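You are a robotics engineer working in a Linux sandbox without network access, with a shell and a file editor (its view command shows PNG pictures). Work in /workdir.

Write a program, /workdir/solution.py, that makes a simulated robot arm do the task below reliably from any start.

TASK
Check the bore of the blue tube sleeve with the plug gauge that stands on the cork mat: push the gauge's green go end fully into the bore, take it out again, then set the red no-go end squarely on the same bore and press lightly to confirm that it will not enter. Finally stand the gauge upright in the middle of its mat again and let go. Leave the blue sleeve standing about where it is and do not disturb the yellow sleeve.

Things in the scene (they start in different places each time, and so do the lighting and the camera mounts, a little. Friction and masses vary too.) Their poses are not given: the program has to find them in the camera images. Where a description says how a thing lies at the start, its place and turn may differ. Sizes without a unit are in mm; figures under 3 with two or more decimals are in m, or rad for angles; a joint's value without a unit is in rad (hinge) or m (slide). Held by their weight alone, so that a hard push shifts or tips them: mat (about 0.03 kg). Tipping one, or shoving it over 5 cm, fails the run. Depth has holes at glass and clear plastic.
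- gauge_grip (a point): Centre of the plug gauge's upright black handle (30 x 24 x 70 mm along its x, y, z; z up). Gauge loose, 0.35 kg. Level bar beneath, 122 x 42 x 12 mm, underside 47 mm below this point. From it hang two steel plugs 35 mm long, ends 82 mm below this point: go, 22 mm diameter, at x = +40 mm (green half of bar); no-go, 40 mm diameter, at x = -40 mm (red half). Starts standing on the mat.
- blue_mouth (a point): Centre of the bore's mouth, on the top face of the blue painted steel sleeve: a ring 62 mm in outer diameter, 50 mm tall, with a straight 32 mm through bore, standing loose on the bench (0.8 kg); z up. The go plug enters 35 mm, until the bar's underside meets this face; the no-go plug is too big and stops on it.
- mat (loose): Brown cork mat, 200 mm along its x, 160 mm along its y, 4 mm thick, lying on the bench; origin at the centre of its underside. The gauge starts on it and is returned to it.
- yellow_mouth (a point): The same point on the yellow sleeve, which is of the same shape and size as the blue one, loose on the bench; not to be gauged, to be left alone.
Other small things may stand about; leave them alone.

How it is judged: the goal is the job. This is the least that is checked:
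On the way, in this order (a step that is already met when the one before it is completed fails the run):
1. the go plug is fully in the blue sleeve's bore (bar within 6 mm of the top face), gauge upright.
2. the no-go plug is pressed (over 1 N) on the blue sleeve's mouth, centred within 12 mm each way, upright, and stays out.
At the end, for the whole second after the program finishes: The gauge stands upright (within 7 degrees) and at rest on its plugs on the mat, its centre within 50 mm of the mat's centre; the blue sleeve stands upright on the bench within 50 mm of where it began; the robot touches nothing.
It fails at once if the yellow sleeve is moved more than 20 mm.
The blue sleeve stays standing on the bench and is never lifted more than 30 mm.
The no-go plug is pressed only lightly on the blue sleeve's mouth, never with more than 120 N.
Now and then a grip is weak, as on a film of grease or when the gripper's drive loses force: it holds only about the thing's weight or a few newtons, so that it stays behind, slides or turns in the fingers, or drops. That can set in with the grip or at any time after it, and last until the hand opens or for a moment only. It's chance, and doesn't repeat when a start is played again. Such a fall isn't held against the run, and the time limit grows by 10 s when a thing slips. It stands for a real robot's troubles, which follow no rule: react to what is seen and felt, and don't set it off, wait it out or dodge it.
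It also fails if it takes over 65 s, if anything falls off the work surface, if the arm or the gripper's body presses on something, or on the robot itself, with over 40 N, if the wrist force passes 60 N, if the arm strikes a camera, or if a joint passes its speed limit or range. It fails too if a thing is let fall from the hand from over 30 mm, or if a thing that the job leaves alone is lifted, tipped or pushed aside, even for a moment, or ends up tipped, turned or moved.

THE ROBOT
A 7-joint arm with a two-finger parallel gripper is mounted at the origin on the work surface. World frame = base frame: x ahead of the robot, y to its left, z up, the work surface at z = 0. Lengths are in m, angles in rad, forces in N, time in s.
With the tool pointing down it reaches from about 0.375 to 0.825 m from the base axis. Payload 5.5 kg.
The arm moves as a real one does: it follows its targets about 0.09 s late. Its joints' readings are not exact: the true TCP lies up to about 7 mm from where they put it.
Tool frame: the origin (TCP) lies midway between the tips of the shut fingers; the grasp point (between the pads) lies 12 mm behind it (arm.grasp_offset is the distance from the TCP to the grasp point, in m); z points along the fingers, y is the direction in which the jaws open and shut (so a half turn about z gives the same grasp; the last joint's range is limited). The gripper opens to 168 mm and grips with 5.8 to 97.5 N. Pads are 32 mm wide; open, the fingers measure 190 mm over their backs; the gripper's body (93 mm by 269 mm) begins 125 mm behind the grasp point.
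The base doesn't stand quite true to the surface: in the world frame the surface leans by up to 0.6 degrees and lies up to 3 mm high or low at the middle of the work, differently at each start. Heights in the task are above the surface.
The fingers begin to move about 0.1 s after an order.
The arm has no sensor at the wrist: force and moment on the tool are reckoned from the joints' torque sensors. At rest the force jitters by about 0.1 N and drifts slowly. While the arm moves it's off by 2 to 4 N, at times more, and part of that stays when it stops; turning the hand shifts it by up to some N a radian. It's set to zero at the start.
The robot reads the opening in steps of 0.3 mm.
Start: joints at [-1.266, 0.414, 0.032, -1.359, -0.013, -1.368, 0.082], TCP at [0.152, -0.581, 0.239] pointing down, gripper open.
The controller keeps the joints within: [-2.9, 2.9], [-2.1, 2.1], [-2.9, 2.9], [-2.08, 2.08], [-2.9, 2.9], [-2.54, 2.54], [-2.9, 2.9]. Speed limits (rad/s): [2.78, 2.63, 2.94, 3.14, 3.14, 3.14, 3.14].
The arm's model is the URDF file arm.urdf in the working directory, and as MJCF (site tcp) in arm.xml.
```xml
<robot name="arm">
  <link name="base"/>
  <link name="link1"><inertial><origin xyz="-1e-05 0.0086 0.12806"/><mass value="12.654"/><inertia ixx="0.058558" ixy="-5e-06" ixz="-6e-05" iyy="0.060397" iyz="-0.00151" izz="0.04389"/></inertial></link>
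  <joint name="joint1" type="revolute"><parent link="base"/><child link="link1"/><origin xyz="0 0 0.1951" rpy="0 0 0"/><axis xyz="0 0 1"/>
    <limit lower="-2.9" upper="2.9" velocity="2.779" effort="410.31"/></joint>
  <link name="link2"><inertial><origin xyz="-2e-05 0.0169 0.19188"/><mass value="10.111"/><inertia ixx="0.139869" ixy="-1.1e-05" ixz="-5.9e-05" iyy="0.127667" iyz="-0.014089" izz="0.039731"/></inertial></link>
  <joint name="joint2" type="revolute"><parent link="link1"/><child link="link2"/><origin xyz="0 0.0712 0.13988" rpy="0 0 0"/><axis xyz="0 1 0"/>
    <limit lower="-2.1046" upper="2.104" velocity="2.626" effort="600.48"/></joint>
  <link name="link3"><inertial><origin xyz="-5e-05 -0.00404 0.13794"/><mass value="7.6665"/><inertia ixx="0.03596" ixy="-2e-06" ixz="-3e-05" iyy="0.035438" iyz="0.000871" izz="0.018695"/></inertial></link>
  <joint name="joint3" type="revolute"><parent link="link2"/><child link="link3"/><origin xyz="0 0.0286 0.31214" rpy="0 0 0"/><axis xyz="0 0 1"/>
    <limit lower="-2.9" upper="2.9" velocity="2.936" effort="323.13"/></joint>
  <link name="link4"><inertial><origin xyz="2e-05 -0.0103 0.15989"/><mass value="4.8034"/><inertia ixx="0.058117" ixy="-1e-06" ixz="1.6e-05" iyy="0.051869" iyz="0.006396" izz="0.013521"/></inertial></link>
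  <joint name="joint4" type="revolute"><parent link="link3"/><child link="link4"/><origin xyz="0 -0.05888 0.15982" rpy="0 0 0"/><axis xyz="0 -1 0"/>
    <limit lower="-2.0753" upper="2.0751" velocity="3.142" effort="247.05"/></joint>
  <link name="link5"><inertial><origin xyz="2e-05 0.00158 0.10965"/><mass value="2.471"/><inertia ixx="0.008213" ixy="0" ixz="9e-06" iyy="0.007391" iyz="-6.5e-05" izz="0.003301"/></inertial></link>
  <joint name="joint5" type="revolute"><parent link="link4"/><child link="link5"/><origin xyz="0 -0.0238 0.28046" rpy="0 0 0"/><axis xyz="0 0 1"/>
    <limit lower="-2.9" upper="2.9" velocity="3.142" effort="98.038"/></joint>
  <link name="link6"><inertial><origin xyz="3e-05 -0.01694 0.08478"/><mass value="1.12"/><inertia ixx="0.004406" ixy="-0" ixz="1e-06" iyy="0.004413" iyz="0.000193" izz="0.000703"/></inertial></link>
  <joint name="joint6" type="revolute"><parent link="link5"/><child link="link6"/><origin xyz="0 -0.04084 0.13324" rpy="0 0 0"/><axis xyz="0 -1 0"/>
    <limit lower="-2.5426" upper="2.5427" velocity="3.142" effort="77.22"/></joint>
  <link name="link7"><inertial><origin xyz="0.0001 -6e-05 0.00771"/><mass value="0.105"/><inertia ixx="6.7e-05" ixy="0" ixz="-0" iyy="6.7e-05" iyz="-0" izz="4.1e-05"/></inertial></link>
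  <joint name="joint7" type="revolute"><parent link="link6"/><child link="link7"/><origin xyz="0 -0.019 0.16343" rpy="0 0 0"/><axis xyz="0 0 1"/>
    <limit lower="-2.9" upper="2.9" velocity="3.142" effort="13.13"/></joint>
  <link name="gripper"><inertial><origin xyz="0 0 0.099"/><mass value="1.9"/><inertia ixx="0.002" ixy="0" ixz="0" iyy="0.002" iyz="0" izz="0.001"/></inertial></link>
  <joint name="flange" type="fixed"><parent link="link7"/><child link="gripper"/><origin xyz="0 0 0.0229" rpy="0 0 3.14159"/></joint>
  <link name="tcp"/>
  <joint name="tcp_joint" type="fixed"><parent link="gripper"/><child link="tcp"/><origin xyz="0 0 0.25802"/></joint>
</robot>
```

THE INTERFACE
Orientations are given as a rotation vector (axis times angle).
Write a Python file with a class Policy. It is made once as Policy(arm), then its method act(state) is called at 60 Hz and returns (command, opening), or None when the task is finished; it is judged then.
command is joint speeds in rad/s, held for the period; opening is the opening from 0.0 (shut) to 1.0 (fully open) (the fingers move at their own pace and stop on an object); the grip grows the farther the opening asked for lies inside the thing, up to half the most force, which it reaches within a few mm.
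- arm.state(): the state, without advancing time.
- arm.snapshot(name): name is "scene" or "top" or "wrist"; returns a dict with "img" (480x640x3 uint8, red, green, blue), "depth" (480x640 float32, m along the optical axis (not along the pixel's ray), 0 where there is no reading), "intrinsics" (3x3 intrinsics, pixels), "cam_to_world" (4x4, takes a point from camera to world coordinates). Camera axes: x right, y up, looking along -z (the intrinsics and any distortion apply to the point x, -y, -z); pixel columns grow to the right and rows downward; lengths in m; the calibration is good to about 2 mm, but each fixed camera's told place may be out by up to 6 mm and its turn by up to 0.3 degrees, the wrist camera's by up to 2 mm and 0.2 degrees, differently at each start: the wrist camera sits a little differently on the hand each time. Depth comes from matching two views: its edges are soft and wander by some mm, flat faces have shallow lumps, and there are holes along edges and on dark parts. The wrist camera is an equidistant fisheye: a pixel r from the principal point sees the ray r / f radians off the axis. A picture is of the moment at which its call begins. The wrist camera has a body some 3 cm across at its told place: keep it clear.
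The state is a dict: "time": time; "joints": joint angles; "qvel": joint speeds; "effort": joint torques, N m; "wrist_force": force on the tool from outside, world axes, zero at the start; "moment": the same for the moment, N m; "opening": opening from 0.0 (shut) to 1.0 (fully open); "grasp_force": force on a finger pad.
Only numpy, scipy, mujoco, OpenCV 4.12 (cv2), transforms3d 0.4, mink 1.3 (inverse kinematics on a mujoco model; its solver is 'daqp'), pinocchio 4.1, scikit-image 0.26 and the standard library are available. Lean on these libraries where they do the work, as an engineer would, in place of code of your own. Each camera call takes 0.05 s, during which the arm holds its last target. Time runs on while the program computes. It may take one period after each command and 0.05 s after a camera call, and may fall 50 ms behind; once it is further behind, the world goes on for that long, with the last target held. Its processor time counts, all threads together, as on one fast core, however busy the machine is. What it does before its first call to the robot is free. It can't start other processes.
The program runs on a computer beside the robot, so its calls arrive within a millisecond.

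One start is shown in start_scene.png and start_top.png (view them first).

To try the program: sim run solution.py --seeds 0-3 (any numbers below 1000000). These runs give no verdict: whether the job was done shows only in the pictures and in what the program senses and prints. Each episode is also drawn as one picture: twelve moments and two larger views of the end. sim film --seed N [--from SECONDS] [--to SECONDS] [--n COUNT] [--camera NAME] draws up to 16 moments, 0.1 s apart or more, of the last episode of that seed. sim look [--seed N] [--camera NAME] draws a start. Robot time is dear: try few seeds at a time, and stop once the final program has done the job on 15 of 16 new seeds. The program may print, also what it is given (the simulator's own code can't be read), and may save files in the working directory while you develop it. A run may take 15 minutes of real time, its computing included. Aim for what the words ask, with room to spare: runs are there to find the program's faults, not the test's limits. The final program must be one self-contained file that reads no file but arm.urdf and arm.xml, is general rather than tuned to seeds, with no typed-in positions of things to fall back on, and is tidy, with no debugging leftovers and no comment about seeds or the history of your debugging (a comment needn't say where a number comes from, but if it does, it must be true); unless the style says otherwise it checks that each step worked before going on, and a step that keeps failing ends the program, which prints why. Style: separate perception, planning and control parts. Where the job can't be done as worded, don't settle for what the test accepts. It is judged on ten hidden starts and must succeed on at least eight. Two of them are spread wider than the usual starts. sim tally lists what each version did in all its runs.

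```bash
cd /workdir; ls -la; cat arm.xml; sim --help; nproc
```

View /workdir/start_scene.png

View /workdir/start_top.png

```text
total 836
drwxr-xr-x  3 agent agent   4096 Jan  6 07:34 .
drwxr-xr-x 23 root  root    4096 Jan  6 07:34 ..
-rw-r--r--  1 agent agent   3487 Jan  1  1970 arm.urdf
-rw-r--r--  1 agent agent   2422 Jan  1  1970 arm.xml
drwxr-xr-x  2 agent agent   4096 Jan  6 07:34 pics
-rw-r--r--  1 agent agent 457615 Jan  1  1970 start_scene.png
-rw-r--r--  1 agent agent 376378 Jan  1  1970 start_top.png
<mujoco model="arm">
  <compiler angle="radian" eulerseq="XYZ"/>
  <worldbody>
    <body name="link1" pos="0 0 0.1951" euler="0 0 0">
      <joint name="joint1" axis="0 0 1" range="-2.9 2.9" armature="19.9"/>
      <inertial pos="-1e-05 0.0086 0.12806" mass="12.654" fullinertia="0.058558 0.060397 0.04389 -5e-06 -6e-05 -0.00151"/>
      <body name="link2" pos="0 0.0712 0.13988" euler="0 0 0">
        <joint name="joint2" axis="0 1 0" range="-2.1046 2.104" armature="34.1"/>
        <inertial pos="-2e-05 0.0169 0.19188" mass="10.111" fullinertia="0.139869 0.127667 0.039731 -1.1e-05 -5.9e-05 -0.014089"/>
        <body name="link3" pos="0 0.0286 0.31214" euler="0 0 0">
          <joint name="joint3" axis="0 0 1" range="-2.9 2.9" armature="11.5"/>
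          <inertial pos="-5e-05 -0.00404 0.13794" mass="7.6665" fullinertia="0.03596 0.035438 0.018695 -2e-06 -3e-05 0.000871"/>
          <body name="link4" pos="0 -0.05888 0.15982" euler="0 0 0">
            <joint name="joint4" axis="0 -1 0" range="-2.0753 2.0751" armature="6.62"/>
            <inertial pos="2e-05 -0.0103 0.15989" mass="4.8034" fullinertia="0.058117 0.051869 0.013521 -1e-06 1.6e-05 0.006396"/>
            <body name="link5" pos="0 -0.0238 0.28046" euler="0 0 0">
              <joint name="joint5" axis="0 0 1" range="-2.9 2.9" armature="0.701"/>
              <inertial pos="2e-05 0.00158 0.10965" mass="2.471" fullinertia="0.008213 0.007391 0.003301 0 9e-06 -6.5e-05"/>
              <body name="link6" pos="0 -0.04084 0.13324" euler="0 0 0">
                <joint name="joint6" axis="0 -1 0" range="-2.5426 2.5427" armature="0.467"/>
                <inertial pos="3e-05 -0.01694 0.08478" mass="1.12" fullinertia="0.004406 0.004413 0.000703 -0 1e-06 0.000193"/>
                <body name="link7" pos="0 -0.019 0.16343" euler="0 0 0">
                  <joint name="joint7" axis="0 0 1" range="-2.9 2.9" armature="0.0969"/>
                  <inertial pos="0.0001 -6e-05 0.00771" mass="0.105" fullinertia="6.7e-05 6.7e-05 4.1e-05 0 -0 -0"/>
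                  <body name="gripper" pos="0 0 0.0229" euler="0 0 3.14159">
                    <inertial pos="0 0 0.099" mass="1.9" diaginertia="0.002 0.002 0.001"/>
                    <site name="tcp" pos="0 0 0.25802"/>
                  </body>
                </body>
              </body>
            </body>
          </body>
        </body>
      </body>
    </body>
  </worldbody>
</mujoco>usage: sim [-h] {run,look,film,tally} ...

positional arguments:
  {run,look,film,tally}

options:
  -h, --help            show this help message and exit
4
```

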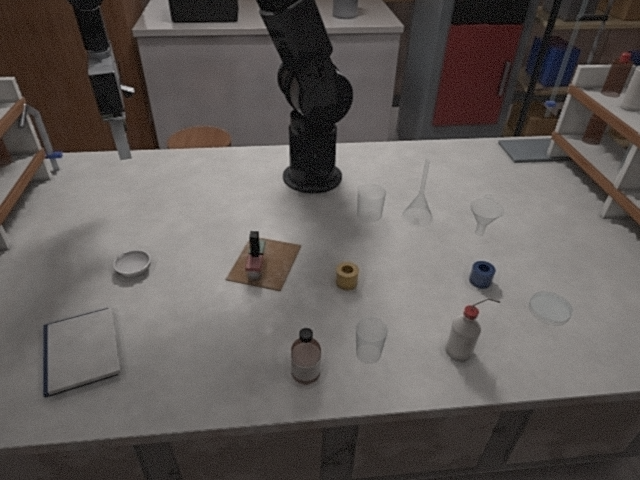

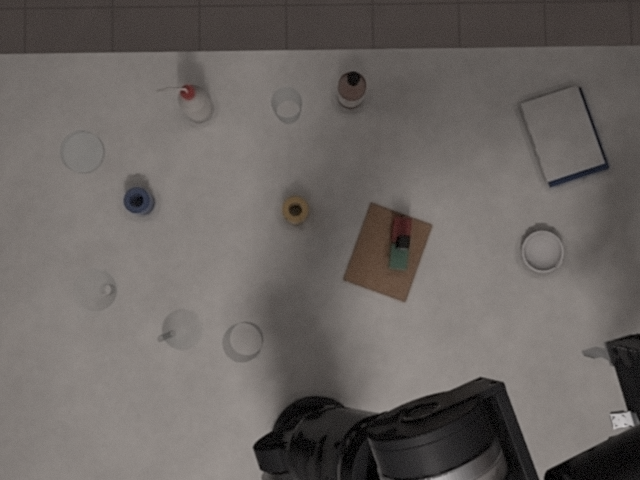

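```bash
cd /workdir; sim run --help; sim look --help; sim film --help; sim tally; for s in 1 2 3 4 5 6; do sim look --seed $s --camera top; done; ls pics
```

```text
usage: sim run [-h] [--seeds SEEDS] [--film] program

positional arguments:
  program

options:
  -h, --help     show this help message and exit
  --seeds SEEDS
  --film
usage: sim look [-h] [--seed SEED] [--camera CAMERA]

options:
  -h, --help       show this help message and exit
  --seed SEED
  --camera CAMERA
usage: sim film [-h] [--seed SEED] [--from START] [--to STOP] [--n N]
                [--camera CAMERA]

options:
  -h, --help       show this help message and exit
  --seed SEED
  --from START
  --to STOP
  --n N
  --camera CAMERA
no runs yet
picture: /workdir/pics/look_1.png
picture: /workdir/pics/look_2.png
picture: /workdir/pics/look_3.png
picture: /workdir/pics/look_4.png
picture: /workdir/pics/look_5.png
picture: /workdir/pics/look_6.png
look_1.png
look_2.png
look_3.png
look_4.png
look_5.png
look_6.png
```

```bash
cd /workdir; python3 -c "
import cv2,numpy as np
I=[cv2.imread(f'pics/look_{i}.png') for i in range(1,7)]
print(I[0].shape)
cv2.imwrite('pics/m.png',np.vstack([np.hstack(I[:3]),np.hstack(I[3:])]))"
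```

View /workdir/pics/m.png

```text
(480, 640, 3)
```

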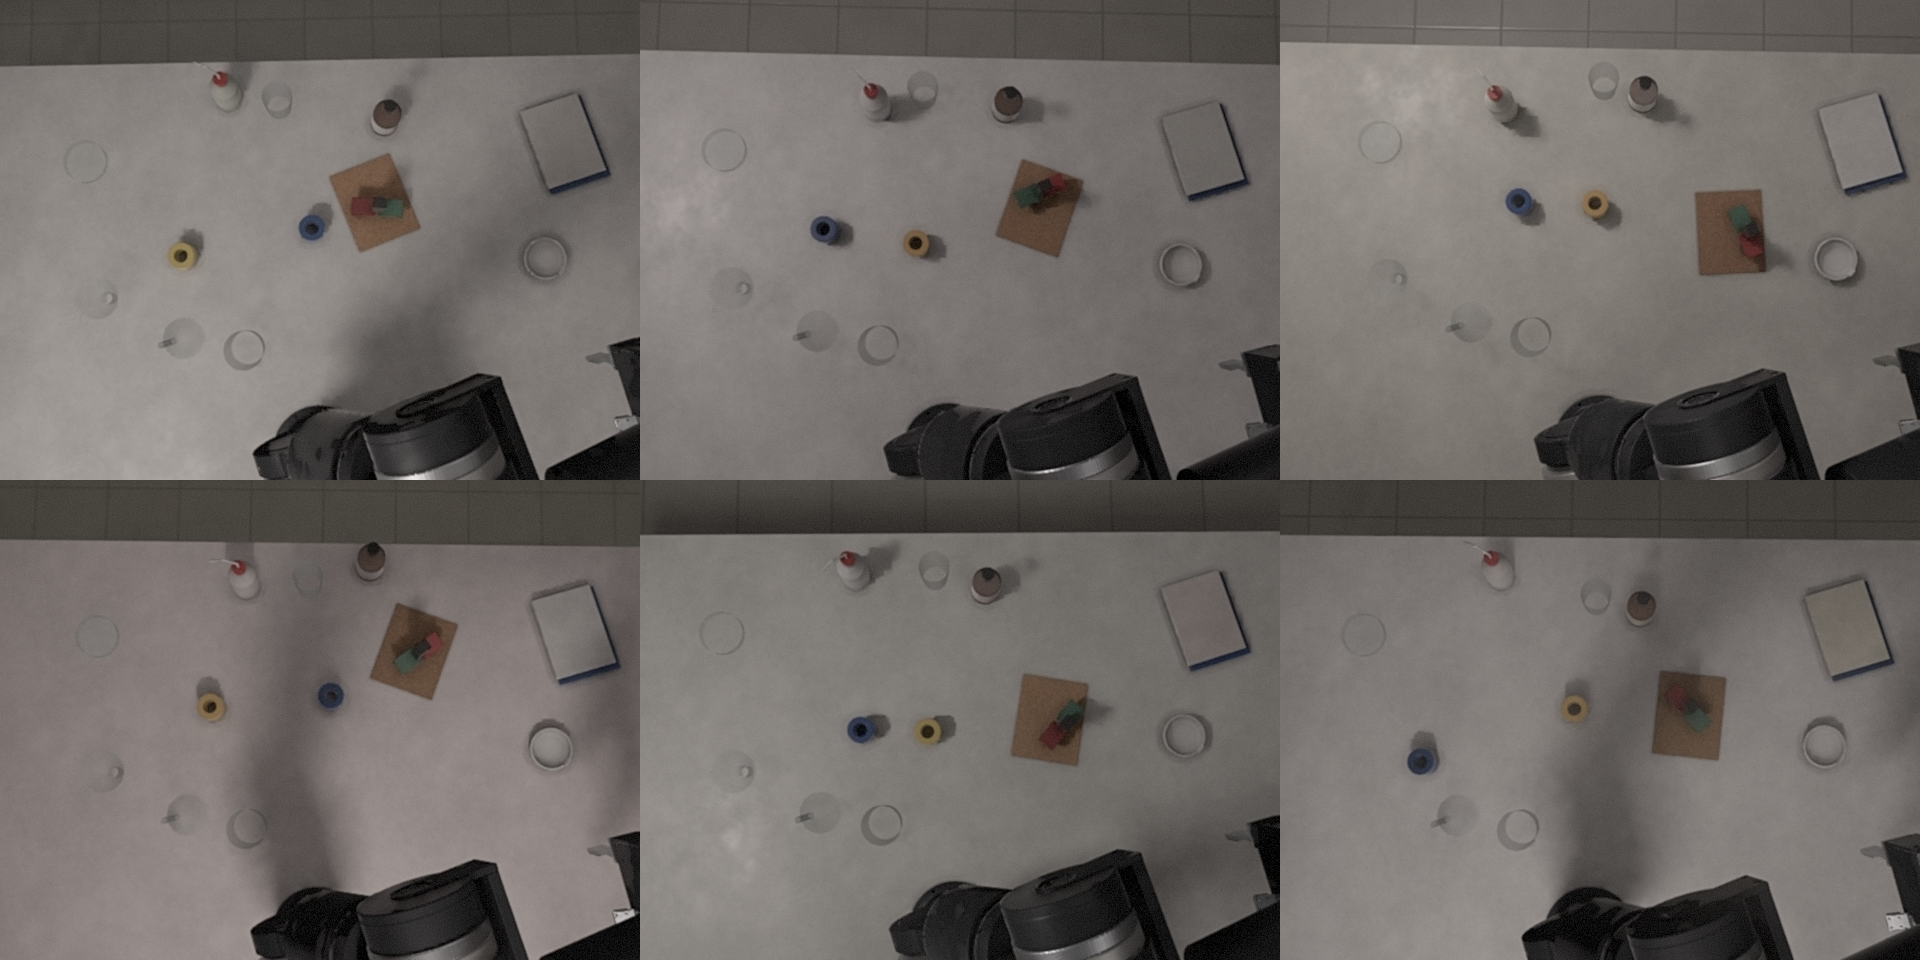

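```bash
cd /workdir; mkdir -p data; cat > probe0.py <<'E'
import numpy as np, pickle, os
class Policy:
    def __init__(s, arm):
        s.arm=arm
    def act(s, st):
        d={n:s.arm.snapshot(n) for n in ('scene','top','wrist')}
        d['st']=st
        print(st, s.arm.grasp_offset, [a for a in dir(s.arm) if not a.startswith('_')])
        for n in ('scene','top','wrist'):
            print(n,d[n].keys(),d[n]['intrinsics'],d[n]['cam_to_world'])
        k=len([f for f in os.listdir('/workdir/data') if f.startswith('p0')])
        pickle.dump(d,open(f'/workdir/data/p0_{k}.pkl','wb'))
        return None
E
time sim run probe0.py --seeds 1; ls data pics
```

```text
seed 1: ran (1.45 s)
  peaks (forces smoothed over 0.04 s; joint_speed as a share of its limit): {'wrist_N': 0.06, 'joint_speed': 0.0}
  printed:
    {'time': 0.0, 'joints': array([-1.26550463,  0.41455992,  0.03214696, -1.35975478, -0.0131257 ,
           -1.3683962 ,  0.08149882]), 'qvel': array([-9.40268843e-04,  7.47947416e-05,  1.40277848e-03,  7.84530973e-04,
            5.46078190e-04,  1.11853698e-03,  9.79974117e-04]), 'effort': array([ 4.97596861e-01, -8.88430556e+01, -3.33235793e+00,  2.90346814e+01,
           -2.07759254e+00, -9.96985728e-03,  4.89988303e-02]), 'wrist_force': array([0., 0., 0.]), 'moment': array([ 0.00477573, -0.01092664,  0.00323276]), 'grasp_force': 0.0, 'opening': 0.9994036259541985} 0.0115 ['Unreachable', 'grasp_offset', 'snapshot', 'state']
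    scene dict_keys(['img', 'depth', 'intrinsics', 'cam_to_world']) [[484.07568053   0.         316.69966518]
     [  0.         484.07568053 238.4800677 ]
     [  0.           0.           1.        ]] [[ 0.15735328 -0.61781846  0.77041566  1.48806109]
     [ 0.98752279  0.09352678 -0.12669443 -0.16829037]
     [ 0.00621966  0.78073881  0.62482656  0.88357206]
     [ 0.          0.          0.          1.        ]]
    top dict_keys(['img', 'depth', 'intrinsics', 'cam_to_world']) [[604.2892755    0.         322.82452162]
     [  0.         604.2892755  239.75129789]
     [  0.           0.           1.        ]] [[-2.01453181e-02  9.96331176e-01 -8.31766427e-02  3.72594431e-01]
     [-9.99793855e-01 -2.02861441e-02 -8.48226103e-04 -1.25626643e-02]
     [-2.53244747e-03  8.31424085e-02  9.96534458e-01  1.45230472e+00]
     [ 0.00000000e+00  0.00000000e+00  0.00000000e+00  1.00000000e+00]]
    wrist dict_keys(['img', 'depth', 'intrinsics', 'cam_to_world']) [[407.82240621   0.         320.71942204]
     [  0.         407.82240621 241.63004014]
     [  0.           0.           1.        ]] [[-9.67754015e-01  2.47007115e-01  4.93928362e-02  1.73478910e-01]
     [-2.51896648e-01 -9.49351358e-01 -1.87829915e-01 -6.44914620e-01]
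     [ 4.95830732e-04 -1.94215044e-01  9.80958853e-01  4.76495503e-01]
     [ 0.00000000e+00  0.00000000e+00  0.00000000e+00  1.00000000e+00]]
1 run
data:
p0_0.pkl

pics:
look_1.png
look_2.png
look_3.png
look_4.png
look_5.png
look_6.png
m.png

real	0m3.608s
user	0m0.027s
sys	0m0.012s
```

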